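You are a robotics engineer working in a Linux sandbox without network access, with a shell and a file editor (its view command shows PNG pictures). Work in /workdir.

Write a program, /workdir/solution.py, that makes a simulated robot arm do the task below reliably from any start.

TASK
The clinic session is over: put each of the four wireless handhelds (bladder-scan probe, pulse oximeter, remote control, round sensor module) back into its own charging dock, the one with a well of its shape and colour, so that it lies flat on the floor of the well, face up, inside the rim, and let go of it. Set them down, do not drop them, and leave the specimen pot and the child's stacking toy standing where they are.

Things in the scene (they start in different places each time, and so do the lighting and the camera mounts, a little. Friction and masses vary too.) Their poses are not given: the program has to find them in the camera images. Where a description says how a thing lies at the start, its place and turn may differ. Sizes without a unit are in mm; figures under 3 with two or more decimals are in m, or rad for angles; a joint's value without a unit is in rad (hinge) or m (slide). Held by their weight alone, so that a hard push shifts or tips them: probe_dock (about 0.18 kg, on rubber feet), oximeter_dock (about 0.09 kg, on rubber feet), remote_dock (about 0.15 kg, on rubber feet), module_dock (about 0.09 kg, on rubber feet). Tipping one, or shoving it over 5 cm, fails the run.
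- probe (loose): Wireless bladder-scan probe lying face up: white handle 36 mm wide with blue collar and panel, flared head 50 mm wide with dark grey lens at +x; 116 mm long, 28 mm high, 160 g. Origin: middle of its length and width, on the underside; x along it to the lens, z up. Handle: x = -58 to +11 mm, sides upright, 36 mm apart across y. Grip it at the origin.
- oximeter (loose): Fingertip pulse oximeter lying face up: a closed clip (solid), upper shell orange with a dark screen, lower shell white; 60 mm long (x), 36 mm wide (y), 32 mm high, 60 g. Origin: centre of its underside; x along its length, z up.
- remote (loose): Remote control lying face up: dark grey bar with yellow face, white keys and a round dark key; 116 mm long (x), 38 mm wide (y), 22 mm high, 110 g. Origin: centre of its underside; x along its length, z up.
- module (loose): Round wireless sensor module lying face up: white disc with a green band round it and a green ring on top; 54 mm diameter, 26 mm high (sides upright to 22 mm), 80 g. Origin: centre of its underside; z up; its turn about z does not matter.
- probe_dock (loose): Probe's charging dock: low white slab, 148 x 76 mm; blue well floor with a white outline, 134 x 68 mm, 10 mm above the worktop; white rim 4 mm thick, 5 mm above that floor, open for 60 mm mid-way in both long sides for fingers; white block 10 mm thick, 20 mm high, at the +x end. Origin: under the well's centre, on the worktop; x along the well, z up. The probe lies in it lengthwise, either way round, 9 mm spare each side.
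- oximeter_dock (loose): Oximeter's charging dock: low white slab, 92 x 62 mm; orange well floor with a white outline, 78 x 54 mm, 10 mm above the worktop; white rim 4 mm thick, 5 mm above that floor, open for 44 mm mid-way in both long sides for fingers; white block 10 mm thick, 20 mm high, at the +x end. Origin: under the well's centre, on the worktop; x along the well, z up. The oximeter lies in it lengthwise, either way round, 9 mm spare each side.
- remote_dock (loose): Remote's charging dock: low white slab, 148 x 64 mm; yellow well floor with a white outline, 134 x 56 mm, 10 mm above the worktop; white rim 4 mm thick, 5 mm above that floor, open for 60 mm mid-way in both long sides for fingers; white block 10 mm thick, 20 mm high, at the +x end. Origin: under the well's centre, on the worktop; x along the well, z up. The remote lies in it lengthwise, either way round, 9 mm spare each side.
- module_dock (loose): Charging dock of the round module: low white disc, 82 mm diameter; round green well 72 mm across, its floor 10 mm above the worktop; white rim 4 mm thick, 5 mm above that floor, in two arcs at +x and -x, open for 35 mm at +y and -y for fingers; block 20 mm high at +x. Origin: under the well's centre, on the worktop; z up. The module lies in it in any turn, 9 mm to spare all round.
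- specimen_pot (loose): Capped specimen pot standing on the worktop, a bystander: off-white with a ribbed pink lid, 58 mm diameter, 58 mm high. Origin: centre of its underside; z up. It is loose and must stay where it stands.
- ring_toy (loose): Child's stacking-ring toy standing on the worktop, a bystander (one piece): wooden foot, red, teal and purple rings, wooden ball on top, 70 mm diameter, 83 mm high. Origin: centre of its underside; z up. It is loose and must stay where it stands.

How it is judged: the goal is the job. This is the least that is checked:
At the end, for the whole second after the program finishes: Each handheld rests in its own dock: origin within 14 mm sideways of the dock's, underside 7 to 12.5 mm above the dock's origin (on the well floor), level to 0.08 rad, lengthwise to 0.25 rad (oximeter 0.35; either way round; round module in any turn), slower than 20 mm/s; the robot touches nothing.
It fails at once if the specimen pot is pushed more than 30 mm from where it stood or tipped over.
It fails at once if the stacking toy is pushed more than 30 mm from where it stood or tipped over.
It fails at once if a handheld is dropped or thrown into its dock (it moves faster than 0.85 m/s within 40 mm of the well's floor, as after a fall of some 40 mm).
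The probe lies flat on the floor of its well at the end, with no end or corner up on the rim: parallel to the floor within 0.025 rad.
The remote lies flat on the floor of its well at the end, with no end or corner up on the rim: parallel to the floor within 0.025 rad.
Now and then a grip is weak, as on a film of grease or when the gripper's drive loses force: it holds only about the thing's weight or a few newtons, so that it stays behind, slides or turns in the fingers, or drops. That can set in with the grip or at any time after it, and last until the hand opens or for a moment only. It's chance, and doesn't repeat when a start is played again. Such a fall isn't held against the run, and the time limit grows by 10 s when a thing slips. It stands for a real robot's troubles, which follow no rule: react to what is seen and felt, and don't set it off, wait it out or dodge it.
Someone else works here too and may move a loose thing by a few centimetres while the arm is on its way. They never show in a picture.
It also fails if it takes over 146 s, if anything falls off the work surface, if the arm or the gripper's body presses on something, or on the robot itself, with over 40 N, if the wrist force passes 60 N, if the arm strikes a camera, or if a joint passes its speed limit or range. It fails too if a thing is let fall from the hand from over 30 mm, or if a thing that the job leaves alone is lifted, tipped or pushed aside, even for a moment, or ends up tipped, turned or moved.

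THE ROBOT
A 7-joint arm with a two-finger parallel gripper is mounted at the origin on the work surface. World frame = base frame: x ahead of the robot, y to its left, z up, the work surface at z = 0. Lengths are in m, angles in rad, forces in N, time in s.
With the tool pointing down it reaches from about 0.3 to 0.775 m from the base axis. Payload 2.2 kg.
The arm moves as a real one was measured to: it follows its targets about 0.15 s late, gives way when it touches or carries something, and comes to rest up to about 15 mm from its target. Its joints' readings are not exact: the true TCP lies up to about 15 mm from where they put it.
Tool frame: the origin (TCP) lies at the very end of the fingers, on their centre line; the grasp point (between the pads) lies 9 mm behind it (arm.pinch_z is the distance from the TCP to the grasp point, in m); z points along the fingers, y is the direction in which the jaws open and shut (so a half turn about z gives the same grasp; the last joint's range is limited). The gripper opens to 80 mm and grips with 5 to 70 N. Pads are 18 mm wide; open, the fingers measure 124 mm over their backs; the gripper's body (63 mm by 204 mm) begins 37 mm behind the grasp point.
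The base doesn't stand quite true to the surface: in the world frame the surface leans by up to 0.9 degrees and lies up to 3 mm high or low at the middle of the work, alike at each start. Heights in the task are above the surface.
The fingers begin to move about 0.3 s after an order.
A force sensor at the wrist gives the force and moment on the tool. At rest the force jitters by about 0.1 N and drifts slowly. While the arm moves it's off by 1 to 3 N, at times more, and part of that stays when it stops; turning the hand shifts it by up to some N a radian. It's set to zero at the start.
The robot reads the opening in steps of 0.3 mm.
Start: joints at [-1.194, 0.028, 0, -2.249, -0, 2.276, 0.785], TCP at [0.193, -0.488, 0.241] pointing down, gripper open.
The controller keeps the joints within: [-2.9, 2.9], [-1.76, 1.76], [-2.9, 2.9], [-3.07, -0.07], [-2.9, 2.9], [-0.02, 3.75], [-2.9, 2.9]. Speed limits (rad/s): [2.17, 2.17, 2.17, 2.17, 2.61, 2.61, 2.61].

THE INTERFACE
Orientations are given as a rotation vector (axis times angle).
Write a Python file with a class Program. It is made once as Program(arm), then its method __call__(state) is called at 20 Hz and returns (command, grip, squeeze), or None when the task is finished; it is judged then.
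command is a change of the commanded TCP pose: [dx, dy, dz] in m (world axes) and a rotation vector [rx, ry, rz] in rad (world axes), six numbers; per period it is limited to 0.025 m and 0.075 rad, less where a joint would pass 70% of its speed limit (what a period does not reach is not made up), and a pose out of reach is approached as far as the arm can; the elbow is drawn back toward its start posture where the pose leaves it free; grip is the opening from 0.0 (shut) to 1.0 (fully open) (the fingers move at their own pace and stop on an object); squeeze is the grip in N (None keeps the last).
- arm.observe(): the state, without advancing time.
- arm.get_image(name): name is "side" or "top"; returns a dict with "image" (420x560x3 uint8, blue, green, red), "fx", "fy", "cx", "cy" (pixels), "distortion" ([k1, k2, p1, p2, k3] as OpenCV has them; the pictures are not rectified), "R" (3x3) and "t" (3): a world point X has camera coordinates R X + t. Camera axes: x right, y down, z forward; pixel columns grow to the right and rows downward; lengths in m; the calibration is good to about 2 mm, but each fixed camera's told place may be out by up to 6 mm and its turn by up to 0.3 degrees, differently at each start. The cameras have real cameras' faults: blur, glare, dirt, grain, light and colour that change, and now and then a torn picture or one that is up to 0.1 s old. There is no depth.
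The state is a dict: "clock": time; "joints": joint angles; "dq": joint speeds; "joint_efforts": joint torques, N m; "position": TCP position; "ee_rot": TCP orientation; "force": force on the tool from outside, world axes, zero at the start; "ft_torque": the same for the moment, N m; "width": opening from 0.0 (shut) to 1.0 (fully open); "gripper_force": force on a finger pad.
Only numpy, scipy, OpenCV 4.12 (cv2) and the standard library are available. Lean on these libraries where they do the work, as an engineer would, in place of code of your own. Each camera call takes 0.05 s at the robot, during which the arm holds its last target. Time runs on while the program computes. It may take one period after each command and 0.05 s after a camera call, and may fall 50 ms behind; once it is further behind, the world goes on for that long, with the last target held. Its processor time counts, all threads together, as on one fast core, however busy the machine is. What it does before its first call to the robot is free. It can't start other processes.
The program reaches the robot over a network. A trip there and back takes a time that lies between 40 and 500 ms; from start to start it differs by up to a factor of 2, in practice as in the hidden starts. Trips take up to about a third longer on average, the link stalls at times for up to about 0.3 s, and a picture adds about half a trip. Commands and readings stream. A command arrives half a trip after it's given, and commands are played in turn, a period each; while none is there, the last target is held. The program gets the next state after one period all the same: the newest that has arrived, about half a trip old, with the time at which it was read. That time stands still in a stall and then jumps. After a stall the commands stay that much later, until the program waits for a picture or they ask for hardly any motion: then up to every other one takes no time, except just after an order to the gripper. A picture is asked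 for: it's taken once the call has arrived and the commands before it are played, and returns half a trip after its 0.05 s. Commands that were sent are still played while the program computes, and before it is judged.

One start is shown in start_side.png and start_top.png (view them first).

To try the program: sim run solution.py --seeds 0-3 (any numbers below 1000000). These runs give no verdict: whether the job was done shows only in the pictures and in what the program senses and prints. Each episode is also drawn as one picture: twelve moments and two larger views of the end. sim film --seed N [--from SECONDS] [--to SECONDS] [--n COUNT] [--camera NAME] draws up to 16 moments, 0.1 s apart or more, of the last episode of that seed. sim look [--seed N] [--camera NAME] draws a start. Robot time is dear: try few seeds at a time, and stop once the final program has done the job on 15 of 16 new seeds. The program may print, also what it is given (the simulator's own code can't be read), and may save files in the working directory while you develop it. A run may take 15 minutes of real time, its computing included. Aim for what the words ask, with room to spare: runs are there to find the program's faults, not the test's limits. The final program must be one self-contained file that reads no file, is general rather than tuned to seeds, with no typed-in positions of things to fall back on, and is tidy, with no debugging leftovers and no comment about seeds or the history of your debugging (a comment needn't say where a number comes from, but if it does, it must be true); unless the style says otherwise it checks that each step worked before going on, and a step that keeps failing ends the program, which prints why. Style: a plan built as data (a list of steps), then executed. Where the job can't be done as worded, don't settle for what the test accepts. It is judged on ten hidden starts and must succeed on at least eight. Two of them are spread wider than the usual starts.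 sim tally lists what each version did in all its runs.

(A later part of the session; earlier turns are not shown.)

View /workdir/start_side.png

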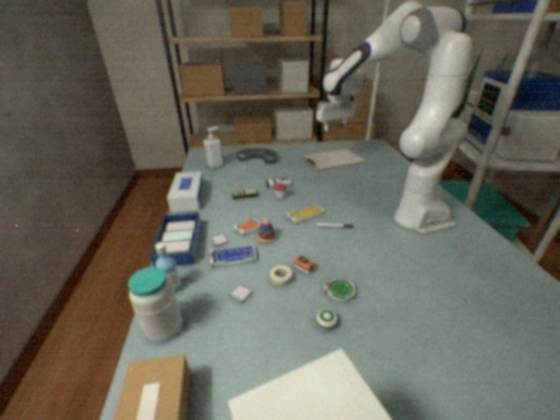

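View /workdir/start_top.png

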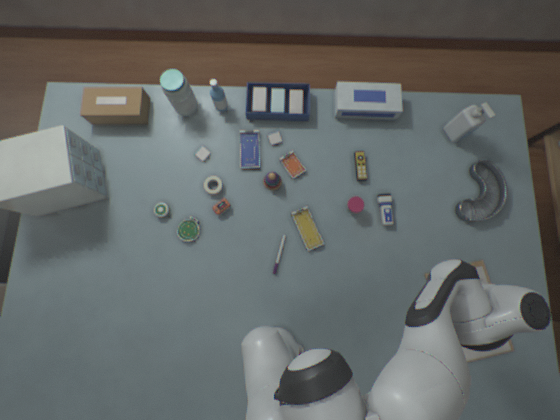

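```bash
cd /workdir && sed -n 1,700p solution.py
```

```bash
cd /workdir && sed -n 700,1400p solution.py
```

```text
"""Put four handhelds back into their charging docks.

Things are found by drawing simple models of them and fitting the drawings to the pictures.
The errors of the joint readings, the camera mounts and the worktop are estimated as the work
goes on, from the dark cap on the wrist, from touches and from where things come to lie.
The job itself is a list of steps (see make_plan) that Program.execute works through.
"""
from collections import Counter, deque, namedtuple
from itertools import permutations, product

import cv2
import numpy as np
from scipy.ndimage import map_coordinates
from scipy.optimize import fsolve, least_squares
from scipy.spatial import KDTree

cv2.setNumThreads(1)
MM = 1e-3

# ---------------------------------------------------------------------------------------------
# Geometry
# ---------------------------------------------------------------------------------------------


def wrap(angle, period=2 * np.pi):
    return (angle + period / 2) % period - period / 2


def frame(x=0.0, y=0.0, z=0.0, yaw=0.0, pitch=0.0, roll=0.0):
    """Homogeneous transform: a shift, then turns about z, y and x."""
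    (cz, cy, cx), (sz, sy, sx) = np.cos([yaw, pitch, roll]), np.sin([yaw, pitch, roll])
    return np.array([[cz * cy, cz * sy * sx - sz * cx, cz * sy * cx + sz * sx, x],
                     [sz * cy, sz * sy * sx + cz * cx, sz * sy * cx - cz * sx, y],
                     [-sy, cy * sx, cy * cx, z],
                     [0.0, 0.0, 0.0, 1.0]])


def coordinates(T):
    """The inverse of frame()."""
    return np.array([*T[:3, 3], np.arctan2(T[1, 0], T[0, 0]), -np.arcsin(T[2, 0]),
                     np.arctan2(T[2, 1], T[2, 2])])


def apply(T, points):
    return points @ T[:3, :3].T + T[:3, 3]


def corners(box):
    return np.array(list(product(*zip(*box))))


# ---------------------------------------------------------------------------------------------
# The things: prisms in mm; colours are BGR relative to the worktop's
# ---------------------------------------------------------------------------------------------

WHITE, SHADED = (1.32, 1.37, 1.47), (1.12, 1.16, 1.24)
GREY, DARK = (0.8, 0.82, 0.85), (0.38, 0.38, 0.42)
BLUE, ORANGE, YELLOW = (1.02, 0.56, 0.47), (0.46, 0.74, 1.42), (0.55, 1.16, 1.4)
GREEN, PINK, WOOD = (0.58, 0.96, 0.56), (0.76, 0.52, 1.25), (0.7, 0.98, 1.35)
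RED, TEAL, CYAN = (0.38, 0.4, 0.85), (0.72, 0.72, 0.55), (0.9, 0.9, 0.5)
NAVY, PURPLE = (0.68, 0.46, 0.42), (0.66, 0.44, 0.64)


def rect(x0, x1, y0, y1=None):
    y0, y1 = (-y0, y0) if y1 is None else (y0, y1)
    return np.array([[x0, y0], [x1, y0], [x1, y1], [x0, y1]], float)


def disc(radius, x=0.0, y=0.0):
    a = np.linspace(0, 2 * np.pi, 20, endpoint=False)
    return np.c_[x + radius * np.cos(a), y + radius * np.sin(a)]


Part = namedtuple("Part", "points centre z0 flat top side")


def prism(outline, z0, z1, top, side=None):
    points = np.vstack([np.c_[outline, np.full(len(outline), z)] for z in (z0, z1)]) * MM
    return Part(points, points.mean(0), z0, z0 == z1,
                tuple(100 * c for c in top), tuple(100 * c for c in side or top))


def decal(outline, z, colour):
    return prism(outline, z, z, colour)


def oblong_dock(length, width, gap, colour):
    """A dock from the half sizes of its well and of the gaps in its rim."""
    rims = [rect(a, b, y, y + 4) for a, b in ((-length, -gap), (gap, length))
            for y in (-width - 4, width)] + [rect(-length - 4, -length, width + 4)]
    return [prism(rect(-length - 4, length + 10, width + 4), 0, 10, WHITE, SHADED),
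            decal(rect(-length, length, width), 10, colour),
            *(prism(rim, 10, 15, WHITE, SHADED) for rim in rims),
            prism(rect(length, length + 10, width + 4), 10, 20, WHITE, SHADED),
            decal(rect(length + 2, length + 8, 15), 20, GREY)]


SHAPES = {
    "probe": [prism(rect(-58, 12, 18), 3, 28, WHITE, SHADED),
              prism(np.array([[12, -19], [23, -24], [23, 24], [12, 19]]), 3, 28, BLUE),
              prism(rect(48, 58, 23), 3, 25, DARK),
              prism(rect(23, 48, 25), 3, 28, WHITE, SHADED),
              decal(rect(-48, 1, 12.5), 28, BLUE), decal(disc(7, -9), 28, WHITE),
              decal(rect(-42, -30, 2.5), 28, WHITE)],
    "oximeter": [prism(rect(-29, 29, 17), 0, 15, SHADED), prism(rect(-30, 30, 18), 15, 32, ORANGE),
                 decal(rect(-10, 18.5, 11), 32, DARK), decal(disc(3.5, -20), 32, GREY),
                 decal(rect(-4, 12, 1, 6), 32, CYAN), decal(rect(-4, 12, -6, -1), 32, RED)],
    "remote": [prism(rect(-58, 58, 19), 0, 22, DARK), decal(rect(-54, 54, 16.5), 22, YELLOW),
               decal(disc(10.5, 28), 22, DARK), decal(disc(4.5, 28), 22, WHITE),
               *(decal(disc(4, 4, y), 22, DARK) for y in (-8, 8)),
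               *(decal(rect(-46, -5, y, y + 8), 22, WHITE) for y in (-12, 4))],
    "module": [prism(disc(27), 0, 7, GREY), prism(disc(27), 7, 13, GREEN),
               prism(disc(27), 13, 23, WHITE),
               decal(disc(19), 26, GREEN), decal(disc(10), 26, WHITE)],
    "probe_dock": oblong_dock(67, 34, 30, BLUE),
    "oximeter_dock": oblong_dock(39, 27, 22, ORANGE),
    "remote_dock": oblong_dock(67, 28, 30, YELLOW),
    "module_dock": [prism(disc(41), 0, 12, WHITE, SHADED), decal(disc(36), 10.5, GREEN),
                    prism(rect(36, 47, 16), 11, 20, WHITE, SHADED),
                    decal(rect(39, 46, 9), 20, GREY)],
    "pot": [prism(disc(25), 0, 44, SHADED), prism(disc(29), 44, 58, PINK)],
    "toy": [prism(disc(35), 0, 12, WOOD), prism(disc(32), 14, 26, RED),
            prism(disc(28), 28, 39, TEAL), prism(disc(24), 41, 51, NAVY),
            prism(disc(19), 53, 62, PURPLE), prism(disc(12), 67, 77, WOOD),
            prism(disc(7), 77, 83, WOOD)],
}
POINTS = {name: np.vstack([part.points for part in parts]) for name, parts in SHAPES.items()}
# Points close enough together along the upper edges to stand for a thing as an obstacle.
EDGES = {name: np.vstack([np.linspace(a, b, int(np.linalg.norm(b - a) / 0.012) + 1, endpoint=False)
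                          for part in parts if not part.flat
                          for top in [np.split(part.points, 2)[1]]
                          for a, b in zip(top, np.roll(top, 1, 0))])
         for name, parts in SHAPES.items()}
BYSTANDERS = ("pot", "toy")
ROUND = ("module", "module_dock", "pot", "toy")
# Height of the point on a thing's axis that its look in a picture pins down best.
MARK = {"probe": 26 * MM, "oximeter": 28 * MM, "remote": 20 * MM, "module": 24 * MM,
        "pot": 54 * MM, "toy": 35 * MM, **{n: 11 * MM for n in SHAPES if n.endswith("_dock")}}
FLOOR = 10 * MM

# width between the pads, heights of the fingertips above the underside, shifts along the length
Handheld = namedtuple("Handheld", "width heights shifts")
HANDHELDS = {
    "probe": Handheld(36 * MM, (8, 13), (0, -8, -16, -24, -32, -40, -46)),
    "oximeter": Handheld(36 * MM, (9, 16), (0, -8, 8, -16, 16)),
    "remote": Handheld(38 * MM, (6, 10), (0, -8, 8, -16, 16, -26, 26, -36, 36, -46, 46)),
    "module": Handheld(54 * MM, (7, 10), (0,)),
}


def dock_of(name):
    return name + "_dock"


# ---------------------------------------------------------------------------------------------
# The arm.  The "hand" frame is the tool frame turned over: x along the held thing, z up.
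# ---------------------------------------------------------------------------------------------

LINKS = [frame(a, 0, 0, roll=twist * np.pi / 2) @ frame(z=d) for a, d, twist in
         ((0, 0.333, 0), (0, 0, -1), (0, 0.316, 1), (0.0825, 0, 1), (-0.0825, 0.384, -1),
          (0, 0, 1), (0.088, 0, 1))]
LAST_LINK_TO_HAND = frame(z=0.2192, yaw=-np.pi / 4, roll=np.pi)
OPENING = 80 * MM
# Capsules that cover the arm in a picture: link, one end, the other end, radius.
CAPSULES = [(0, (0, 0, -0.3), (0, 0, 0), 0.075), (1, (0, 0, -0.06), (0, 0, 0.06), 0.07),
            (1, (0, 0, 0), (0, -0.25, 0), 0.068), (3, (0, 0, -0.055), (0, 0, 0.055), 0.066),
            (2, (0, 0, -0.07), (0.0825, 0, 0), 0.066), (3, (0, 0, 0), (-0.0825, 0.11, 0), 0.066),
            (4, (0, 0, -0.28), (0, 0, -0.2), 0.064), (4, (0, 0.03, -0.2), (0, 0.08, 0), 0.05),
            (4, (0, 0.07, 0), (0, -0.02, 0), 0.058), (6, (0, 0, -0.04), (0, 0, 0.08), 0.052),
            (6, (0, 0, 0.08), (0.045, 0.045, 0.08), 0.036)]
# The dark, slanted cap on top of the wrist, in the frame of link 6.
CAP_FRAME = frame(0.0872, 0.0718, 0.0016, yaw=-0.233, roll=-np.pi / 2)
CAP_RADII = (0.0342, 0.033)


def link_frames(joints):
    frames, T = [], np.eye(4)
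    for link, angle in zip(LINKS, joints):
        T = T @ link @ frame(yaw=angle)
        frames.append(T)
    return frames


def gripper_boxes(gap):
    """Body, fingers and fingertips as (low corner, high corner) in the hand frame."""
    boxes = [((-0.0315, -0.102, 0.046), (0.0315, 0.102, 0.135))]
    for thickness, z0, z1 in ((0.022, 0.02, 0.046), (0.015, 0.0, 0.02)):
        for y in (gap / 2, -gap / 2 - thickness):
            boxes.append(((-0.01, y, z0), (0.01, y + thickness, z1)))
    return np.array(boxes)


def clearance(hand, boxes, points):
    """Least distance from boxes fixed in the hand to points in the world; negative if inside."""
    local = (points - hand[:3, 3]) @ hand[:3, :3]
    out = np.maximum(boxes[:, None, 0] - local, local - boxes[:, None, 1])
    distances = np.linalg.norm(np.maximum(out, 0), axis=2) + np.minimum(out.max(axis=2), 0)
    return distances.min(initial=1.0)


def upright_posture(radius, height):
    """Joints that hold the hand straight down over the x axis, the elbow up."""
    def joints(a):
        return np.array([0, a[0], 0, a[1], 0, a[0] - a[1], np.pi / 4])

    def miss(a):
        return (link_frames(joints(a))[-1] @ LAST_LINK_TO_HAND)[[0, 2], 3] - (radius, height)

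    return joints(fsolve(miss, [0.3, -2.2]))


# ---------------------------------------------------------------------------------------------
# Calibration
# ---------------------------------------------------------------------------------------------

class Camera:
    def __init__(self, told, error):
        turn = cv2.Rodrigues(error[3:])[0]
        self.R, self.t = turn @ told["R"], turn @ told["t"] + error[:3]
        self.place = -self.R.T @ self.t
        self.K = np.array([[told["fx"], 0, told["cx"]], [0, told["fy"], told["cy"]], [0, 0, 1]])
        self.distortion = np.asarray(told["distortion"], float)

    def project(self, points):
        # cv2.projectPoints also works out Jacobians, which makes it too slow for whole maps.
        k1, k2, p1, p2, k3 = self.distortion
        c = points @ self.R.T + self.t
        x, y = c[..., 0] / c[..., 2], c[..., 1] / c[..., 2]
        r2 = np.minimum(x * x + y * y, 1.5)
        radial = 1 + r2 * (k1 + r2 * (k2 + r2 * k3))
        u = x * radial + 2 * p1 * x * y + p2 * (r2 + 2 * x * x)
        v = y * radial + 2 * p2 * x * y + p1 * (r2 + 2 * y * y)
        return np.stack([u, v], -1) * self.K.diagonal()[:2] + self.K[:2, 2]

    def ray(self, pixel):
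        x, y = cv2.undistortPoints(np.reshape(pixel, (1, 1, 2)), self.K, self.distortion).ravel()
        return self.R.T @ (x, y, 1.0)


# A thing as the top camera saw it.  Kept as a pixel, so that it follows the calibration.
Sighting = namedtuple("Sighting", "name pixel yaw base")


class Cell:
    """Arm, cameras and worktop for one guess at their errors."""

    SPREAD = np.r_[[0.005] * 7, ([3.5 * MM] * 3 + [0.0025] * 3) * 2, 2 * MM, 0.008, 0.008]
    USUAL_OFFSETS = np.array([0.002, 0.008, 0.004, 0, 0, 0, 0])     # of this arm's joint readings

    def __init__(self, told, errors):
        offsets, top, side, self.lean = np.split(errors * self.SPREAD, [7, 13, 19])
        self.offsets = self.USUAL_OFFSETS + offsets
        self.cameras = {"top": Camera(told["top"], top), "side": Camera(told["side"], side)}

    def links(self, joints):
        return link_frames(joints + self.offsets)

    def hand(self, joints):
        return self.links(joints)[-1] @ LAST_LINK_TO_HAND

    def cap_pixel(self, joints):
        return self.cameras["top"].project((self.links(joints)[5] @ CAP_FRAME)[:3, 3])

    def surface(self, x, y):
        return self.lean[0] + self.lean[1] * (x - 0.5) + self.lean[2] * y

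    def height(self, point):
        return point[2] - self.surface(point[0], point[1])

    def lying(self, x, y, yaw, base=0.0):
        """The frame of a thing that lies flat, base above the worktop."""
        return frame(x, y, self.surface(x, y) + base, 0, -self.lean[1], self.lean[2]) @ frame(yaw=yaw)

    def mark(self, camera, name, T):
        return self.cameras[camera].project(apply(T, np.array([0, 0, MARK[name]])))

    def sight(self, name, T):
        return Sighting(name, self.mark("top", name, T), coordinates(T)[3], self.height(T[:3, 3]))

    def locate(self, sighting):
        top = self.cameras["top"]
        ray = top.ray(sighting.pixel)
        above = self.height(top.place) - sighting.base - MARK[sighting.name]
        x, y, _ = top.place + ray * above / (self.lean[1:] @ ray[:2] - ray[2])
        return self.lying(x, y, sighting.yaw, sighting.base)


class Calibration:
    """Robust least-squares estimate of the cell's errors from all that has been measured."""

    def __init__(self, told):
        self.told = told
        self.errors = np.zeros(len(Cell.SPREAD))
        self.cell = Cell(told, self.errors)
        step = 0.1 * np.eye(len(self.errors))
        self.nominal, self.varied = self.cell, [Cell(told, e) for e in step]
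        self.misfits, self.slopes = np.zeros(0), np.zeros((0, len(self.errors)))

    def add(self, misfit, sigma):
        """misfit(cell) would be zero, give or take sigma, for the true cell."""
        base = np.atleast_1d(misfit(self.nominal) / sigma)
        slope = np.array([(misfit(cell) / sigma - base) / 0.1 for cell in self.varied]).T
        self.misfits, self.slopes = np.r_[self.misfits, base], np.vstack([self.slopes, slope])
        for _ in range(8):
            weights = 1 / (1 + ((self.misfits + self.slopes @ self.errors) / 2.5) ** 2)
            weighted = self.slopes.T * weights
            self.errors = np.linalg.solve(weighted @ self.slopes + np.eye(len(self.errors)),
                                          -weighted @ self.misfits)
        self.cell = Cell(self.told, self.errors)


# ---------------------------------------------------------------------------------------------
# Vision
# ---------------------------------------------------------------------------------------------

OPPONENT = np.array([[0, -1, 1], [-1, 0.5, 0.5], [0.15, 0.15, 0.15]], np.float32)
BLUR = {"top": 0.95, "side": 1.45}
WALL_LIGHT = {"top": 0.8, "side": 1.0}
FINE = 4
MAP_STEP = 4 * MM
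MAP_X, MAP_Y = np.meshgrid(np.arange(0.1, 0.86, MAP_STEP), np.arange(-0.68, 0.68, MAP_STEP))
MAP_RADIUS, MAP_BEARING = np.hypot(MAP_X, MAP_Y), np.arctan2(MAP_Y, MAP_X)

Fit = namedtuple("Fit", "pose score seen")


def fill_hull(canvas, pixels, colour):
    cv2.fillConvexPoly(canvas, cv2.convexHull(np.int32(pixels * 16)), colour, cv2.LINE_8, 4)
< truncated lines 329-419 >
...owards = (self.camera.place - T[:3, 3]) @ T[:3, :3] * (1, 1, 0)
            paint(canvas, name, (pixels - origin + 0.5) * FINE - 0.5, towards, WALL_LIGHT[self.name])
        return develop(canvas, BLUR[self.name])

    def fit(self, name, start, scene, rounds=7):
        """Slide and turn a thing from start until the drawn scene best matches the picture.

        The score is the share of the mismatch around the thing that drawing it removes; a dock
        is scored together with its handheld, if that lies on it."""
        shape = self.hidden.shape
        area = silhouette(self.camera, name, start, shape)
        region = cv2.dilate(np.uint8(area), cv2.getStructuringElement(cv2.MORPH_ELLIPSE, (9, 9)))
        u, v, w, h = cv2.boundingRect(region)
        window = np.s_[v:v + h, u:u + w]
        use = (region[window] > 0) & ~self.hidden[window]
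        if use.sum() < 40:
            return Fit(start, 0.0, 0.0)
        others = {}
        for other, T in scene.items():
            pixels = self.camera.project(apply(T, POINTS[other]))
            if other != name and (pixels.max(0) > (u, v)).all() and (pixels.min(0) < (u + w, v + h)).all():
                others[other] = T
        # Around a thing, brightness mostly shows its shadow, so there it counts for less.
        weight = np.ones((use.sum(), 3), np.float32)
        weight[:, 2] = np.where(area[window], 1.0, 0.35)[use]

        if self.name == "top" and name in HANDHELDS:
            # Walls may be lit or shaded, so it is the face that places a handheld.
            face = np.zeros(shape, np.uint8)
            fill_hull(face, self.camera.project(apply(start, POINTS[name][POINTS[name][:, 2] > 0.02])), 1)
            weight[(area & (face == 0))[window][use]] = 0.4

        def centred(values):
            return (values - (values * weight ** 2).sum(0) / (weight ** 2).sum(0)) * weight

        observed = centred(self.features[window][use])

        def mismatch(poses):
            drawn = centred(self.draw(poses, (u, v), (w, h))[use])
            cross, own = (drawn * observed).sum(0), (drawn * drawn).sum(0) + 1e-6
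            colour, brightness = cross[:2].sum() / own[:2].sum(), cross[2] / own[2]
            gains = np.clip([colour, colour, brightness], (0.35, 0.35, 0.1), 2.5)
            return (observed - drawn * gains).ravel()

        def moved(step):
            T = start @ frame(yaw=step[2] * 0.025) if len(step) > 2 else start.copy()
            T[:2, 3] += step[:2] * MM
            return T

        def residual(step):
            return mismatch({**others, name: moved(step)})

        # Plain Gauss-Newton with wide differences: a line search stalls on the raster's steps.
        reach = 2.0 if self.name == "top" else 4.0
        step = np.zeros(2 if name in ROUND else 3)
        left = residual(step)
        for _ in range(rounds):
            slopes = np.array([residual(step + e) - residual(step - e)
                               for e in reach * np.eye(len(step))]) / (2 * reach)
            weighted = slopes / np.hypot(1, left / 0.1)
            change = np.linalg.solve(weighted @ slopes.T + 1e-5 * np.eye(len(step)), -weighted @ left)
            step += np.clip(1.3 * change, -3 * reach, 3 * reach)
            left = residual(step)
            if abs(change).max() < 0.15 * reach:
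                break
        pose = moved(step)
        without = {other: T for other, T in others.items()
                   if dock_of(other) != name or self.cell.height(T[:3, 3]) < FLOOR / 2}
        score = 1 - (left ** 2).sum() / (mismatch(without) ** 2).sum()
        return Fit(pose, score, self.visible(name, pose))

    def flatten(self, picture, height):
        """Resample a picture onto the map of the worktop, height above it."""
        grid = np.stack([MAP_X, MAP_Y, self.cell.surface(MAP_X, MAP_Y) + height], -1)
        return cv2.remap(picture, np.float32(self.camera.project(grid)), None, cv2.INTER_LINEAR,
                         borderMode=cv2.BORDER_REPLICATE)

    def candidates(self, name, scene, near=None, count=5):
        """Likely (x, y, yaw) of a thing in the whole work area, or near a point."""
        others = {other: T for other, T in scene.items() if other != name}
        drawn, worktop = self.draw(others, (0, 0), self.hidden.shape[::-1]), OPPONENT.sum(1)
        explained = (np.linalg.norm(self.features - drawn, axis=2)
                     < np.linalg.norm(self.features - worktop, axis=2) - 0.02)
        flat = self.flatten(np.where((self.hidden | explained)[..., None], worktop, self.features), MARK[name])
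        allowed = (abs(MAP_RADIUS - 0.55) < 0.27) & (abs(MAP_BEARING) < 1.25)
        if near is not None:
            allowed = np.hypot(MAP_X - near[0], MAP_Y - near[1]) < 0.13
        half = len(TEMPLATES[name][0][1]) // 2
        u, v, w, h = cv2.boundingRect(np.uint8(allowed))
        flat = cv2.copyMakeBorder(flat, *[half] * 4, cv2.BORDER_REPLICATE)
        patch = flat[v:v + h + 2 * half, u:u + w + 2 * half]
        scores = np.array([cv2.matchTemplate(patch, template, cv2.TM_CCOEFF_NORMED)
                           for _, template in TEMPLATES[name]])
        scores[:, ~allowed[v:v + h, u:u + w]] = -1
        found = []
        for _ in range(count):
            turn, row, column = np.unravel_index(scores.argmax(), scores.shape)
            at = (v + row, u + column)
            found.append((MAP_X[at], MAP_Y[at], TEMPLATES[name][turn][0]))
            alike = (turn + np.arange(-4, 5)) % len(scores)
            scores[alike, max(row - 8, 0):row + 9, max(column - 8, 0):column + 9] = -1
        return found

    def turn_to_block(self, dock):
        """Turn the round dock's frame to its block: two bright ends, darker between and beside."""
        yaws = np.linspace(0, 2 * np.pi, 72, endpoint=False)
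        a = yaws[:, None] + (-0.58, -0.29, 0, 0.29, 0.58)
        ring = np.stack([44.5 * np.cos(a), 44.5 * np.sin(a), np.full_like(a, 20)], -1) * MM
        pixels = self.camera.project(apply(dock, ring))
        grey = map_coordinates(self.image.mean(2), np.moveaxis(pixels, -1, 0)[::-1], order=1)
        contrast = grey @ (-0.5, 1, -1, 1, -0.5) + 0.5 * (grey[:, [1, 3]].min(1) - np.median(grey))
        return dock @ frame(yaw=yaws[contrast.argmax()])

    def clutter(self, scene):
        """Points on whatever else stands out from the worktop by being bright or coloured."""
        known = self.hidden.copy()
        for name, T in scene.items():
            known |= silhouette(self.camera, name, T, known.shape)
        known = cv2.dilate(np.uint8(known), np.ones((7, 7), np.uint8))
        smooth = cv2.GaussianBlur(self.image, (0, 0), 1.0)
        ratio = smooth / np.maximum(cv2.medianBlur(np.uint8(smooth), 41), 1)
        standing = np.uint8((ratio[..., 2] > 1.19) & (known == 0))
        found = self.flatten(standing, 12 * MM) > 0
        x, y = MAP_X[found], MAP_Y[found]
        return np.c_[x, y, self.cell.surface(x, y) + 22 * MM]

    def find_cap(self, joints):
        """The pixel of the centre of the cap on the wrist, or None if its outline is unclear."""
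        cap = self.cell.links(joints)[5] @ CAP_FRAME
        a = np.linspace(0, 2 * np.pi, 48, endpoint=False)
        rim = self.camera.project(apply(cap, np.c_[np.c_[np.cos(a), np.sin(a)] * CAP_RADII, 0 * a]))
        along = np.roll(rim, -1, 0) - np.roll(rim, 1, 0)
        normals = along[:, ::-1] * (1, -1) / np.linalg.norm(along, axis=1, keepdims=True)
        normals *= np.sign(((rim - rim.mean(0)) * normals).sum())
        grey = cv2.GaussianBlur(self.image.mean(2), (0, 0), 0.7)

        def rise(pixels):
            inner, outer = (map_coordinates(grey, np.moveaxis(pixels + s * normals, -1, 0)[::-1],
                                            order=1, mode="nearest") for s in (-0.8, 0.8))
            return (outer - inner) / max(np.median(grey), 1)

        shifts = np.array(list(product(np.arange(-12.0, 12.5), repeat=2)))
        shift = shifts[np.clip(rise(rim + shifts[:, None]), -0.05, 0.12).sum(1).argmax()]
        offsets = np.arange(-2.5, 2.55, 0.1)
        rises = rise(rim + shift + offsets[:, None, None] * normals)
        edge, clear = offsets[rises.argmax(0)], rises.max(0) > 0.06
        result = least_squares(lambda p: (normals @ p[:2] + p[2] - edge) * clear, np.zeros(3),
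                               loss="cauchy", f_scale=0.3)
        if (clear & (abs(result.fun) < 0.6)).mean() < 0.7 or abs(result.x[2]) > 1.0:
            return None
        return self.cell.cap_pixel(joints) + shift + result.x[:2]


# ---------------------------------------------------------------------------------------------
# What is known about the scene
# ---------------------------------------------------------------------------------------------

# Scores that tell a thing from all else in the picture.
LEAST_SCORE = {"probe": 0.42, "oximeter": 0.5, "remote": 0.55, "module": 0.28, "probe_dock": 0.5,
               "oximeter_dock": 0.72, "remote_dock": 0.68, "module_dock": 0.4, "pot": 0.72, "toy": 0.4}
# A handheld and its dock have one colour, so stacked they match their drawings less well.
STACKED_SCORE = 0.14

# A handheld in the fingers: where it had been seen, and the joints when they closed on it.
Hold = namedtuple("Hold", "sighting joints")


def in_hand(cell, hold):
    """The held thing's frame in the hand's: the jaws have centred it and squared it up."""
    seen = np.linalg.inv(cell.hand(hold.joints)) @ cell.locate(hold.sighting)
    along = np.cross((0, 1, 0), seen[:3, 2])
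    along /= np.linalg.norm(along)
    T = frame(seen[0, 3], 0, seen[2, 3], pitch=-np.arcsin(along[2]))
    return T if seen[0, 0] > 0 or hold.sighting.name in ROUND else T @ frame(yaw=np.pi)


class Scene:
    """Where the things are, as far as the pictures have shown."""

    def __init__(self, told):
        self.calibration = Calibration(told)
        self.sightings, self.scores = {}, {}
        self.side_offsets = {}      # where the side camera sees a thing, less where it should
        self.hold = None
        self.clutter = np.zeros((0, 3))

    @property
    def cell(self):
        return self.calibration.cell

    def pose(self, name):
        return self.cell.locate(self.sightings[name])

    def poses(self):
        return {name: self.pose(name) for name in self.sightings}

    def room(self, name):
        """The least gap between a handheld and the rim of its well; negative if it overlaps."""
        well = SHAPES[dock_of(name)][1].points[:, :2]
        outline = apply(np.linalg.inv(self.pose(dock_of(name))) @ self.pose(name), POINTS[name])[:, :2]
        if name in ROUND:
            return well.max() - np.linalg.norm(outline, axis=1).max()
        return (well.max(0) - abs(outline)).min()

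    def suppose(self, name, pose):
        """Note where a thing should be, until it has been seen there."""
        self.sightings[name] = self.cell.sight(name, self.resting(name, *coordinates(pose)[[0, 1, 3]]))
        self.scores[name] = 0.0
        self.scores[dock_of(name)] = STACKED_SCORE
        self.side_offsets.pop(name, None)

    def dock_under(self, x, y):
        for dock in map(dock_of, HANDHELDS):
            if dock in self.sightings:
                slab = apply(self.pose(dock), SHAPES[dock][0].points)[:, :2]
                if cv2.pointPolygonTest(cv2.convexHull(np.float32(slab)), (x, y), False) > 0:
                    return dock
        return None

    def resting(self, name, x, y, yaw):
        """The frame of a thing at a place: on a dock if it is a handheld well over one."""
        flat = self.cell.lying(x, y, yaw)
        if name in HANDHELDS:
            half = 0.7 * POINTS[name].max(0)
            spots = apply(flat, np.array([(0, 0, 0), *corners((-half, half))[::2]]))
            if any(self.dock_under(*spot[:2]) for spot in spots):
                return self.cell.lying(x, y, yaw, FLOOR)
        return flat

    def stacked(self, name, pose):
        """Whether this is a handheld on a dock, or a dock with its handheld on it."""
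        guest = self.sightings.get(name.removesuffix("_dock"))
        if name.endswith("_dock") and guest:
            return np.linalg.norm(self.cell.locate(guest)[:2, 3] - pose[:2, 3]) < 0.04
        return self.cell.height(pose[:3, 3]) > FLOOR / 2

    def least_score(self, name, pose):
        """The score that a fit must reach; less is asked where the thing is known to be."""
        if self.stacked(name, pose):
            return STACKED_SCORE
        known = name in self.sightings and np.linalg.norm((self.pose(name) - pose)[:2, 3]) < 5 * MM
        return LEAST_SCORE[name] * (0.7 if known else 1)

    def search(self, view, name, near):
        """The best fit of a thing near a point, or anywhere if there is none."""
        poses = self.poses()
        starts = view.candidates(name, poses, near)
        if name in HANDHELDS and near is not None and name in poses:
            # On a dock the templates do not match, so try round the place where it should be.
            x, y, _, yaw = coordinates(poses[name])[:4]
            around = product(*[np.linspace(-0.032, 0.032, 5)] * 2)
            starts += [(x + dx, y + dy, yaw) for dx, dy in around if self.dock_under(x + dx, y + dy)]
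        fits = [view.fit(name, self.resting(name, *start), poses, 3) for start in starts]
        best = max(fits, key=lambda fit: fit.score if fit.seen > 0.6 else -1)
        start = self.resting(name, *coordinates(best.pose)[[0, 1, 3]])
        if name == "module_dock":
            start = view.turn_to_block(start)
        turns = (0,) if name in ROUND else (0, np.pi)
        if name == "oximeter" and name in poses and self.dock_under(*start[:2, 3]):
            # Orange on orange, its ends look alike: take it to lie the way round it was.
            turns = (0 if start[:3, 0] @ poses[name][:3, 0] > 0 else np.pi,)
        return max((view.fit(name, start @ frame(yaw=turn), poses) for turn in turns),
                   key=lambda fit: fit.score)

    def credible(self, name, fit):
        return fit.seen > 0.6 and fit.score > self.least_score(name, fit.pose)

    def accept(self, name, old, fit):
        """Note a fit.  True if it agrees with an earlier one, with which it is then merged."""
        x, y, _, yaw = coordinates(fit.pose)[:4]
        stacked, agrees = self.stacked(name, fit.pose), False
        if old is not None:
            turn = wrap(coordinates(old)[3] - yaw, np.pi)
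            if stacked and name == "oximeter" and abs(turn) < 0.2:
                yaw, turn = yaw + turn, 0   # only its nearly square screen shows its turn there
            shift = np.linalg.norm(old[:2, 3] - (x, y))
            tolerance = 2.5 if not stacked else 3.5 if name in HANDHELDS else 5
            agrees = self.scores[name] > 0 and max(shift, 0.04 * abs(turn)) < tolerance * MM
        if agrees:
            keep = 0.9 if stacked and name not in HANDHELDS else 0.5
            x, y = keep * old[:2, 3] + (1 - keep) * np.array([x, y])
            yaw += keep * turn
```

```text
            yaw += keep * turn
        else:
            self.side_offsets.pop(name, None)
        self.sightings[name] = self.cell.sight(name, self.resting(name, x, y, yaw))
        self.scores[name] = fit.score
        return agrees

    def update(self, view):
        """Take in a top picture.  Returns the things found as expected and those that were not."""
        steady, changed = set(), set()
        for name in reversed(SHAPES):
            if self.hold and name == self.hold.sighting.name:
                continue
            fits, old = [], None
            if name in self.sightings:
                old = self.pose(name)
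                if view.visible(name, old) < 0.9:
                    continue
                fits.append(view.fit(name, old, self.poses()))
                if (not self.credible(name, fits[0]) or fits[0].score < self.scores[name] - 0.15
                        or np.linalg.norm((fits[0].pose - old)[:2, 3]) > 8 * MM):
                    fits.append(self.search(view, name, old[:2, 3]))
            if not any(self.credible(name, fit) for fit in fits):
                fits.append(self.search(view, name, None))
            fits = [fit for fit in fits if self.credible(name, fit)]
            if not fits:
                changed.add(name)
                continue
            fit = max(fits, key=lambda fit: fit.score)
            (steady if self.accept(name, old, fit) else changed).add(name)
        return steady, changed

    def side_fit(self, view, name):
        """The pixel at which the side camera sees a thing near its known place, or None."""
        pose = self.pose(name)
        fit = view.fit(name, pose, self.poses())
        swing = abs(wrap(coordinates(fit.pose)[3] - coordinates(pose)[3])) * POINTS[name][:, 0].max()
        if fit.seen < 0.45 or fit.score < 0.9 * self.least_score(name, pose) or swing > 14 * MM:
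            return None
        return view.cell.mark("side", name, fit.pose)

    def side_offset(self, name, pixel):
        return pixel - self.cell.mark("side", name, self.pose(name))

    def match_cameras(self, view, names):
        """Learn how the side camera sees things that the top camera has just confirmed."""
        names = [name for name in names if name not in self.side_offsets
                 and view.visible(name, self.pose(name)) > 0.9]
        pixels = {name: pixel for name in names if (pixel := self.side_fit(view, name)) is not None}
        for name, pixel in pixels.items():
            sighting = self.sightings[name]
            self.calibration.add(lambda c: c.mark("side", name, c.locate(sighting)) - pixel, 0.6)
        for name, pixel in pixels.items():
            self.side_offsets[name] = np.clip(self.side_offset(name, pixel), -1, 1)

    def unmoved(self, view, name):
        """Whether the side camera shows a thing at its known place."""
        pixel = self.side_fit(view, name)
        if pixel is None:
            return False
        shift = self.side_offset(name, pixel) - self.side_offsets.get(name, 0)
        distance = np.linalg.norm(view.camera.place - self.pose(name)[:3, 3])
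        return np.linalg.norm(shift) < 1.4 / distance

    def obstacles(self, name, near):
        """Points of the bystanders, and of all else but name and its dock, round a place."""
        tall, low = [], [self.clutter]
        for other, T in self.poses().items():
            if other not in (name, dock_of(name)):
                (tall if other in BYSTANDERS else low).append(apply(T, EDGES[other]))
        return [points[np.linalg.norm(points[:, :2] - near[:2, 3], axis=1) < 0.2]
                for points in (np.vstack(tall), np.vstack(low))]


# ---------------------------------------------------------------------------------------------
# Choosing grasps.  A hand pose is (x, y, z, yaw, pitch, roll), its yaw unwrapped to suit joint 7.
# ---------------------------------------------------------------------------------------------

FINGER_ROOM = 11 * MM           # between each open finger and the thing
WRIST_RANGE = (-1.8, 3.3)       # yaw of the hand less its bearing from the base
HOVER = 0.122                   # fingertips above the worktop: a held thing clears the toy
CARRY = 0.062                   # a held thing above the worktop: it clears all but the bystanders
PITCHES = (0, 0.18, -0.18, 0.35, -0.35, 0.5, -0.5)

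# hand pose, opening, cost, and the least distance to a bystander
Choice = namedtuple("Choice", "pose gap cost margin")


def bearing(pose):
    return np.arctan2(pose[1], pose[0])


def wrist_turn(pose):
    return pose[3] - bearing(pose)


def hand_pose(T):
    pose = coordinates(T)
    middle = np.mean(WRIST_RANGE)
    pose[3] = bearing(pose) + middle + wrap(wrist_turn(pose) - middle)
    return pose


def rate(T, gap, obstacles, turn_before):
    """Rate a hand frame by its room and by how well it suits the arm."""
    pose, boxes = hand_pose(T), gripper_boxes(gap)
    tall, low = (clearance(T, boxes, points) for points in obstacles)
    reach = np.linalg.norm(apply(T, np.array([0, 0, 0.22]))[:2])
    cost = (0.15 * max(0, 17 - tall / MM) ** 2 + 0.1 * max(0, 5 - low / MM) ** 2
            + 0.4 * abs(wrist_turn(pose) - turn_before)
            + 1e3 * (max(0, reach - 0.765) + max(0, 0.33 - reach))
            + 1e4 * (not WRIST_RANGE[0] < wrist_turn(pose) < WRIST_RANGE[1]))
    return Choice(pose, gap, cost, tall)


def choose_placing(name, dock, hand_on_thing, obstacles, turn_before):
    """The best hand pose that lays the thing in the middle of its well.

    Near a bystander the hand rolls a little, and the thing lands on a long edge first."""
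    width = HANDHELDS[name].width
    skews = (0, 0.3, -0.3, 0.6, -0.6, 0.85, -0.85) if name in ROUND else (0,)
    best = None
    for roll, skew, half_turn in product((0, 0.07, -0.07, 0.13, -0.13), skews, (0, np.pi)):
        awkward = 3 * abs(skew) + 25 * abs(roll)
        if best and awkward >= best.cost:
            continue
        thing = dock @ frame(z=FLOOR + abs(roll) * width / 2, yaw=skew + half_turn, roll=roll)
        choice = rate(thing @ hand_on_thing, width + 18 * MM, obstacles, turn_before)
        if not best or awkward + choice.cost < best.cost:
            best = choice._replace(cost=awkward + choice.cost)
    return best


def choose_grasp(scene, name, turn_before, pinch):
    """The plainest grasp that leaves room both where the thing lies and at its dock.

    Near a bystander the hand grips higher or off centre, leans along the thing, or stands to
    one side and lets the closing jaws draw the thing over."""
    spec, pose, dock = HANDHELDS[name], scene.pose(name), scene.pose(dock_of(name))
    here, there = scene.obstacles(name, pose), scene.obstacles(name, dock)
    on_dock = scene.sightings[name].base > FLOOR / 2
    if not on_dock:
        here[1] = np.vstack([here[1], apply(dock, EDGES[dock_of(name)])])
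    turns = np.arange(12) * np.pi / 6 if name in ROUND else (0, np.pi)
    asides = (0,) if name in ROUND else (0, 10, -10)

    def awkward(option):
        shift, height, pitch, aside = option
        return (0.12 * abs(shift) + 0.003 * shift ** 2 + 0.2 * (height - spec.heights[0])
                + 12 * abs(pitch) + 0.2 * abs(aside))

    best = None
    for option in sorted(product(spec.shifts, spec.heights, PITCHES, asides), key=awkward):
        if best and awkward(option) >= best.cost:
            break
        shift, height, pitch, aside = option
        grip = (frame(shift * MM, 0, (height + 5 * abs(pitch)) * MM + pinch, pitch=pitch)
                @ frame(z=-pinch))
        gap = min(spec.width + 2 * (FINGER_ROOM + abs(aside) * MM), OPENING)
        for turn in turns:
            spin, flip = (frame(yaw=turn), frame()) if name in ROUND else (frame(), frame(yaw=turn))
            pick = rate(pose @ spin @ frame(y=aside * MM) @ grip @ flip, gap, here, turn_before)
            if best and awkward(option) + pick.cost >= best.cost:
                continue
            place = choose_placing(name, dock, grip @ flip, there, wrist_turn(pick.pose))
            cost = awkward(option) + pick.cost + place.cost
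            if not best or cost < best.cost:
                best = pick._replace(cost=cost)
    return best


def sweep(start, goal, shares, bulge=0.0):
    """Hand poses on a path round the base, drawn in or out by bulge half way."""
    def polar(pose):
        return np.r_[np.hypot(pose[0], pose[1]), bearing(pose), pose[2:]]

    path = polar(start) + np.outer(shares, polar(goal) - polar(start))
    radius = path[:, 0] + bulge * np.sin(np.pi * shares)
    return np.c_[radius * np.cos(path[:, 1]), radius * np.sin(path[:, 1]), path[:, 2:]]


def choose_route(scene, start, goal, boxes):
    """The bulge and height of a path on which a thing that slips out does and takes least harm:
    low, over bare worktop, and well away from the bystanders."""
    name, poses = scene.hold.sighting.name, scene.poses()
    tall = np.vstack([apply(poses[other], EDGES[other]) for other in BYSTANDERS])
    low = np.vstack([scene.clutter] + [apply(T, EDGES[other]) for other, T in poses.items()
                                       if other not in (*BYSTANDERS, dock_of(name))])
    trees = KDTree(tall[:, :2]), KDTree(low[:, :2])
    low_height = min(CARRY - boxes[:, 0, 2].min(), HOVER)
    routes = []
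    for bulge in np.arange(-7, 5) * 0.035:
        path = sweep(start, goal, np.linspace(0, 1, 33), bulge)
        radii = np.hypot(path[:, 0], path[:, 1])
        if bulge and (radii.min() < min(0.35, *radii[[0, -1]]) or radii.max() > max(0.68, *radii[[0, -1]])):
            continue
        to_tall, to_low = (tree.query(path[:, :2])[0] for tree in trees)
        cost = (abs(bulge) + 5 * np.mean(np.maximum(1 - to_tall / 0.08, 0))
                + 1.6 * np.mean(np.maximum(1 - to_low / 0.05, 0)))
        path[:, 2] = scene.cell.surface(path[:, 0], path[:, 1]) + low_height
        free = all(clearance(frame(*pose), boxes, tall) > 27 * MM for pose in path)
        routes.append((cost, bulge, low_height) if free else (cost + 0.2, bulge, HOVER))
    return min(routes)[1:]


# ---------------------------------------------------------------------------------------------
# The program
# ---------------------------------------------------------------------------------------------

PERIOD = 0.05
TIME_LIMIT = 146.0
DOCKING_TIME = 22.0             # about what one handheld takes
LOOK_RADIUS = 0.48
SQUEEZE = 50.0
TRIES = 5

Step = namedtuple("Step", "action thing")
DOCKING = ("reach", "grasp", "carry", "set_down", "inspect")


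class StepFailed(Exception):
    """A step did not work.  thing names the handheld at fault if the step has none of its own."""

    def __init__(self, reason, thing=None):
        super().__init__(reason)
        self.thing = thing


def docking_steps(name):
    return [Step(action, name) for action in DOCKING]


def make_plan(order):
    return [step for name in order for step in docking_steps(name)] + [Step("review", None)]


class Program:
    def __init__(self, arm):
        self.arm = arm
        self.state = self.scene = self.target = self.choice = self.release = None
        self.gap, self.squeeze = OPENING, SQUEEZE
        self.lead = np.zeros(2)
        self.touched = False
        self.gripped = None         # the opening at which a thing was gripped
        self.look_posture = upright_posture(LOOK_RADIUS, HOVER)
        self.commands = self.execute()

    def __call__(self, state):
        self.state = state
        command = next(self.commands, None)
        return None if command is None else (command, self.gap / OPENING, self.squeeze)

    # ----- the plan

    def execute(self):
        """Work through the plan.  A step may add steps; one that fails is followed by recovery."""
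        plan, failures = deque([Step("survey", None)]), Counter()
        while plan:
            step = plan.popleft()
            try:
                more = yield from getattr(self, step.action)(step.thing)
            except StepFailed as failure:
                label = f"{step.action} {step.thing or 'of the scene'}"
                print(f"{self.state['clock']:.1f} s: {label} failed: {failure}")
                thing = step.thing or failure.thing
                failures[thing] += 1
                if failures[thing] >= TRIES:
                    print(f"Giving up: {label} keeps failing.")
                    return
                while step.thing and plan[0].thing == step.thing:
                    plan.popleft()
                more = [Step("recover", thing)] if thing else []
                if not step.thing:
                    more.append(step)
            plan.extendleft(reversed(more or ()))
        print(f"{self.state['clock']:.1f} s: all four handhelds are in their docks.")

    def survey(self, _):
        """Find everything, and plan the order: short ways, and awkward grasps late."""
        if self.scene is None:
            self.scene = Scene({name: self.arm.get_image(name) for name in ("top", "side")})
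            self.target = hand_pose(self.hand())
        missing = set(SHAPES) - self.look(clutter=True)
        if missing:
            away = self.look_pose(0.9 if bearing(self.target) < 0 else -0.9)
            yield from self.glide(np.r_[away[:2], self.target[2], away[3:]])
            yield from self.settle()
            missing = (missing - self.look()) - set(self.scene.sightings)
        if missing:
            raise StepFailed(f"cannot see {', '.join(sorted(missing))}")
        places = {name: T[:2, 3] for name, T in self.scene.poses().items()}
        costs = {name: choose_grasp(self.scene, name, 0, self.arm.pinch_z).cost for name in HANDHELDS}

        def effort(order):
            starts = [self.target[:2]] + [places[dock_of(name)] for name in order]
            ways = sum(np.linalg.norm(places[name] - start) for name, start in zip(order, starts))
            return ways + 0.15 * costs[order[0]] + 0.05 * costs[order[1]] + 0.5 * (order[0] in ROUND)

        return make_plan(min(permutations(HANDHELDS), key=effort))

    def reach(self, name):
        def choose():
            choice = choose_grasp(self.scene, name, wrist_turn(self.target), self.arm.pinch_z)
            self.gap = choice.gap
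            return choice

        yield from self.hover(name, choose)

    def grasp(self, name):
        """Feel for the worktop if there is room, close on the handheld and lift it."""
        scene, pose = self.scene, self.choice.pose
        base, resting = scene.sightings[name].base, self.state["force"][2]
        above = self.tip_height(scene.cell, frame(*pose))
        down = frame(z=-above) @ frame(*pose)
        tall, low = (clearance(down, gripper_boxes(self.gap), points)
                     for points in scene.obstacles(name, down))
        feel = base < FLOOR / 2 and tall > (12 if self.touched else 5) * MM and low > 2 * MM
        if (yield from self.lower(down[2, 3], 25 * MM) if feel else self.lower(pose[2], 0)):
            joints = self.state["joints"]
            if feel and self.tip_height(scene.cell, self.hand()) < (5 if self.touched else 12) * MM:
< truncated lines 321-336 >
...ene.sightings.pop(name), self.state["joints"]), width
        yield from self.rise(CARRY)

    def carry(self, name):
        def choose():
            dock = self.scene.pose(dock_of(name))
            return choose_placing(name, dock, np.linalg.inv(in_hand(self.scene.cell, self.scene.hold)),
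                                  self.scene.obstacles(name, dock), wrist_turn(self.target))

        yield from self.hover(dock_of(name), choose)

    def set_down(self, name):
        """Lower the handheld until it rests on something, then let go."""
        scene, hold, level = self.scene, self.scene.hold, self.choice.pose[2]
        # In a weak grip it slides up unfelt; by the end of this descent it is down all the same.
        yield from self.lower(level, 18 * MM)
        if self.hand()[2, 3] - level > 7 * MM:
            # It may hang askew after a slip: with a light grip it swings level as it is lowered.
            self.squeeze = 8.0
            yield from self.pause(0.6)
            yield from self.lower(level, 16 * MM, creep=True)
        early = self.hand()[2, 3] - level
        if early > 24 * MM:
            raise StepFailed(f"it met something {early / MM:.0f} mm above the floor of the well")
        touching = self.state["joints"]
        yield from self.pause(0.25)
        self.release = (hold, touching, self.state["joints"])
        yield from self.let_go(self.choice.gap)
        yield from self.rise()

    def inspect(self, name):
        """See that the handheld lies inside the rim, and learn from where it came to lie."""
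        scene = self.scene
        yield from self.look_at({name, dock_of(name)})
        hold, touching, leaving = self.release
        sighting = scene.sightings[name]

        def miss(cell):
            expected, seen = cell.hand(leaving) @ in_hand(cell, hold), cell.locate(sighting)
            turn = 0 if name in ROUND else wrap(coordinates(seen)[3] - coordinates(expected)[3], np.pi)
            return np.r_[seen[:2, 3] - expected[:2, 3], turn * POINTS[name][:, 0].max()]

        def gap_below(cell):
            underside = POINTS[name] * (0.9, 0.9, 0)
            points = apply(cell.hand(touching) @ in_hand(cell, hold), underside)
            return cell.height(points.T).min() - FLOOR

        if np.linalg.norm(miss(scene.cell)) < 15 * MM:
            scene.calibration.add(miss, 1.5 * MM)
        if not self.docked(name):
            raise StepFailed("it does not lie clear of the rim")
        if abs(gap_below(scene.cell)) < 4 * MM:
            scene.calibration.add(gap_below, 2 * MM)

    def recover(self, name):
        """After a failure: get clear, put back what is still held, and find the handheld again."""
        self.squeeze = SQUEEZE
        yield from self.rise()
        if self.scene.hold:
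            origin = hand_pose(self.scene.cell.hand(self.scene.hold.joints))
            yield from self.glide(self.raised(origin))
            yield from self.settle()
            yield from self.lower(origin[2], 18 * MM)
            yield from self.let_go(HANDHELDS[name].width + 2 * FINGER_ROOM)
            yield from self.rise()
        self.gap = OPENING
        yield from self.look_at({name, dock_of(name)})
        return [] if self.docked(name) else docking_steps(name)

    def review(self, _):
        """Check all docks once more, in case a handheld has been disturbed since."""
        yield from self.look_at({*HANDHELDS, *map(dock_of, HANDHELDS)})
        for name in HANDHELDS:
            if not self.docked(name, room=MM):
                raise StepFailed(f"the {name} no longer lies clear of the rim", name)
        print("Gaps to the rims: " + ", ".join(f"{name} {self.scene.room(name) / MM:.1f} mm"
                                               for name in HANDHELDS))

    def docked(self, name, room=2 * MM):
        """Whether a handheld lies inside its rim: with room to spare, while time allows a redo."""
        to_do = sum(self.scene.room(other) < 0 for other in HANDHELDS if other != name)
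        hurried = self.state["clock"] + (to_do + 1) * DOCKING_TIME > TIME_LIMIT
        return self.scene.room(name) > (0 if hurried else room)

    # ----- looking

    def hand_boxes(self):
        boxes = list(gripper_boxes(self.opening()))
        if self.scene.hold:
            points = apply(in_hand(self.scene.cell, self.scene.hold), POINTS[self.scene.hold.sighting.name])
            boxes.append((points.min(0), points.max(0)))
        return np.array(boxes)

    def view(self, camera):
        image = self.arm.get_image(camera)["image"]
        self.state = self.arm.observe()
        hidden = arm_mask(self.scene.cell, camera, self.state["joints"], self.hand_boxes(), image.shape[:2])
        return View(camera, image, self.scene.cell, hidden)

    def look(self, check=(), clutter=False):
        """Take pictures.  Returns the things that they confirm: all that the top camera sees
        twice at one place, and those of check that the side camera sees unmoved."""
        scene, side = self.scene, self.view("side")
        confirmed, cap = set(), None
        for _ in range(3):
            before, top = self.state["joints"], self.view("top")
            joints = self.state["joints"]
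            steady, changed = scene.update(top)
            confirmed = (confirmed | steady) - changed
            if cap is None and abs(joints - before).max() < 0.004:
                cap = top.find_cap(joints)
                if cap is not None:
                    scene.calibration.add(lambda c: c.cap_pixel(joints) - cap, 0.4)
            if not changed & set(scene.sightings):
                break
        if clutter:
            scene.clutter = top.clutter(scene.poses())
        scene.match_cameras(side, confirmed)
        return confirmed | {name for name in set(check) - confirmed if scene.unmoved(side, name)}

    def look_pose(self, angle):
        x, y = LOOK_RADIUS * np.cos(angle), LOOK_RADIUS * np.sin(angle)
        turn = np.clip(wrist_turn(self.target), *WRIST_RANGE)
        return np.array([x, y, self.scene.cell.surface(x, y) + HOVER, angle + turn, 0, 0])

    def look_at(self, names):
        """Swing aside, as little as may be, until the top camera has confirmed these things."""
        scene, names = self.scene, set(names)
        angles = list(np.linspace(-1.2, 1.2, 25))
        for _ in range(4):
            areas = [cv2.dilate(np.uint8(silhouette(scene.cell.cameras["top"], name, scene.pose(name))),
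                                np.ones((9, 9), np.uint8)) > 0 for name in names]

            def effort(angle):
                joints = self.look_posture + (angle, 0, 0, 0, 0, 0, -wrist_turn(self.target))
                hidden = arm_mask(scene.cell, "top", joints, self.hand_boxes())
                return abs(angle - bearing(self.target)) + 3 * sum(hidden[area].any() for area in areas)

            angle = min(angles, key=effort)
            angles = [a for a in angles if abs(a - angle) > 0.25]
            yield from self.glide(self.look_pose(angle))
            yield from self.settle()
            names -= self.look()
            if not names:
                return
        raise StepFailed(f"cannot see {', '.join(sorted(names))}")

    def hover(self, name, choose):
        """Go to above the pose that choose() gives, and make sure nothing there has been moved."""
        scene, trusted = self.scene, set()
        for _ in range(4):
            choice = choose()
            bulge, height = 0, HOVER
            if scene.hold:
                bulge, height = choose_route(scene, self.target, choice.pose, self.hand_boxes())
            yield from self.rise(height)
            yield from self.glide(self.raised(choice.pose, height), bulge)
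            yield from self.rise()
            yield from self.settle()
            names = {name} | {other for other in BYSTANDERS if 45 * MM > clearance(
                frame(*choice.pose), gripper_boxes(choice.gap), apply(scene.pose(other), EDGES[other]))}
            doubtful = names - self.look(names) - trusted
            if doubtful:
                yield from self.look_at(doubtful)
                trusted |= doubtful
                continue
            self.choice = choose()
            if self.choice.margin < 2 * MM:
                raise StepFailed("a bystander stands too close")
            yield from self.glide(self.raised(self.choice.pose))
            return
        raise StepFailed(f"{name} does not stay in one place")

    # ----- moving

    def hand(self):
        return self.scene.cell.hand(self.state["joints"])

    def opening(self):
        return self.state["width"] * OPENING

    def tip_height(self, cell, hand):
        """Height of the lowest corner of the fingertips above the worktop."""
        tips = apply(hand, np.c_[rect(-0.008, 0.008, self.opening() / 2 + 0.005), np.zeros(4)])
        return cell.height(tips.T).min()

    def raised(self, pose, height=HOVER):
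        return np.r_[pose[:2], self.scene.cell.surface(*pose[:2]) + height, pose[3:]]

    def error(self):
        """Shift and rotation vector from where the hand is to its target."""
        target, hand = frame(*self.target), self.hand()
        return np.r_[target[:3, 3] - hand[:3, 3], cv2.Rodrigues(target[:3, :3] @ hand[:3, :3].T)[0].ravel()]

    def lose(self):
        hold, self.scene.hold, self.gripped = self.scene.hold, None, None
        self.scene.suppose(hold.sighting.name, self.hand() @ in_hand(self.scene.cell, hold))

    def let_go(self, gap):
        self.lose()
        yield from self.move_fingers(gap)
        self.squeeze = SQUEEZE

    def tick(self, pose, trim=0, climb=None):
        """One period: move the target to pose, and work off the error in the axes given by trim.

        The shoulder lags more than the elbow, so the hand strays outward as it climbs and inward
        as it sinks.  Given the speed of the climb, the command leads the other way."""
        if self.gripped and self.opening() < self.gripped - 6 * MM:
            self.lose()
            raise StepFailed("it slipped out of the fingers")
        turn = cv2.Rodrigues(frame(*pose)[:3, :3] @ frame(*self.target)[:3, :3].T)[0].ravel()
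        command = np.r_[pose[:3] - self.target[:3], turn]
        command += np.clip(0.08 * self.error(), -0.001, 0.001) * trim
        if climb is not None:
            lead = -(3.2 * MM * np.sign(climb) + 0.055 * climb) * pose[:2] / np.linalg.norm(pose[:2])
            command[:2] += lead - self.lead
            self.lead = lead
        self.target = np.array(pose)
        yield command

    def pause(self, seconds):
        for _ in range(round(seconds / PERIOD)):
            yield from self.tick(self.target)

    def step_up(self, level):
        for step in np.linspace(self.target[2], level, 4)[1:]:
            yield from self.tick(np.r_[self.target[:2], step, self.target[3:]], climb=0.01)

    def glide(self, goal, bulge=0.0):
        path = sweep(self.target, goal, np.linspace(0, 1, 21), bulge)
        steps = np.diff(path, axis=0) * 20
        radial = np.diff(np.hypot(path[:, 0], path[:, 1])) * 20
        swing = bearing(goal) - bearing(self.target)
        seconds = 1.3 * max(np.linalg.norm(steps[:, :3], axis=1).max() / 0.45, abs(radial).max() / 0.3,
                            np.linalg.norm(steps[0, 3:]) / 1.35, abs(steps[0, 3] - swing) / 1.6)
        seconds = max(seconds, min(0.8, 1.2 * np.sqrt(seconds)))
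        u = np.linspace(0, 1, int(seconds / PERIOD) + 3)[1:-1]
        speed = np.minimum(1, np.minimum(u, 1 - u) / 0.23)
        for pose in sweep(self.target, goal, np.cumsum(speed) / speed.sum(), bulge):
            yield from self.tick(pose, climb=0)

    def settle(self):
        """Wait for the arm to stand still, and make up for motion that it did not follow."""
        for _ in range(3):
            yield from self.pause(0.25)
            for _ in range(30):
                if abs(self.state["dq"]).max() < 0.04:
                    break
                yield from self.pause(PERIOD)
            error = self.error()
            if np.linalg.norm(error[:3]) < 20 * MM and np.linalg.norm(error[3:]) < 0.08:
                return
            goal, self.target = self.target, hand_pose(self.hand())
            yield from self.glide(goal)

    def align(self, resting):
        """Bring the hand onto its target, unless it meets something."""
        yield from self.pause(0.4)
        for _ in range(24):
            if abs(self.error()[:3]).max() < 2.5 * MM or self.state["force"][2] - resting > 6:
                return
            yield from self.tick(self.target, trim=1)

    def lower(self, level, beyond, creep=False):
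        """Go straight down to level, slowly at the end, and beyond it.  True on a touch."""
        resting, speed = self.state["force"][2], 0.0
        self.target[2] = self.hand()[2, 3]
        slow_from = level + (4 if self.touched else 14) * MM
        while True:
            pressed = self.state["force"][2] - resting
            if pressed > (4.0 if creep else 2.5 + 50 * max(0, speed - 0.015)):
                # The target has run on below the hand: take that back, to press only lightly.
                eased = max(self.target[2], self.hand()[2, 3] - 4 * MM)
                yield from self.tick(np.r_[self.target[:2], eased, self.target[3:]])
                return True
            if self.target[2] <= level - beyond:
                return False
            wanted = 0.015 if creep else np.clip(2.6 * (self.target[2] - slow_from), 0.015, 0.11)
            speed = min(wanted, speed + 0.015)
            lagging = -self.error()[2] > 18 * MM + 0.45 * speed
            yield from self.tick(self.target - (0, 0, 0 if lagging else speed * PERIOD, 0, 0, 0),
                                 trim=np.array([1, 1, 0, 1, 1, 1]), climb=-speed)

    def rise(self, height=HOVER):
        """Go straight up to a height above the worktop, gently while the fingers are beside things."""
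        top, speed = self.raised(self.target, height)[2], 0.0
        while self.target[2] < top - MM:
            left = top - self.target[2]
            speed = min(speed + 0.02, 0.06 if height - left < 0.037 else 0.16, np.sqrt(1.2 * left))
            yield from self.tick(self.target + (0, 0, min(speed * PERIOD, left), 0, 0, 0), climb=speed)

    def move_fingers(self, gap):
        """Open or close, and wait until the fingers have got there or stand still."""
        self.gap = gap
        start, recent = self.opening(), deque(maxlen=4)
        for _ in range(60):
            yield from self.pause(PERIOD)
            if not recent or self.state["clock"] > recent[-1][0]:
                recent.append((self.state["clock"], self.opening()))
            still = len(recent) == 4 and np.ptp([opening for _, opening in recent]) < 0.7 * MM
            if abs(self.opening() - gap) < 2 * MM or still and abs(self.opening() - start) > 3 * MM:
                return
```

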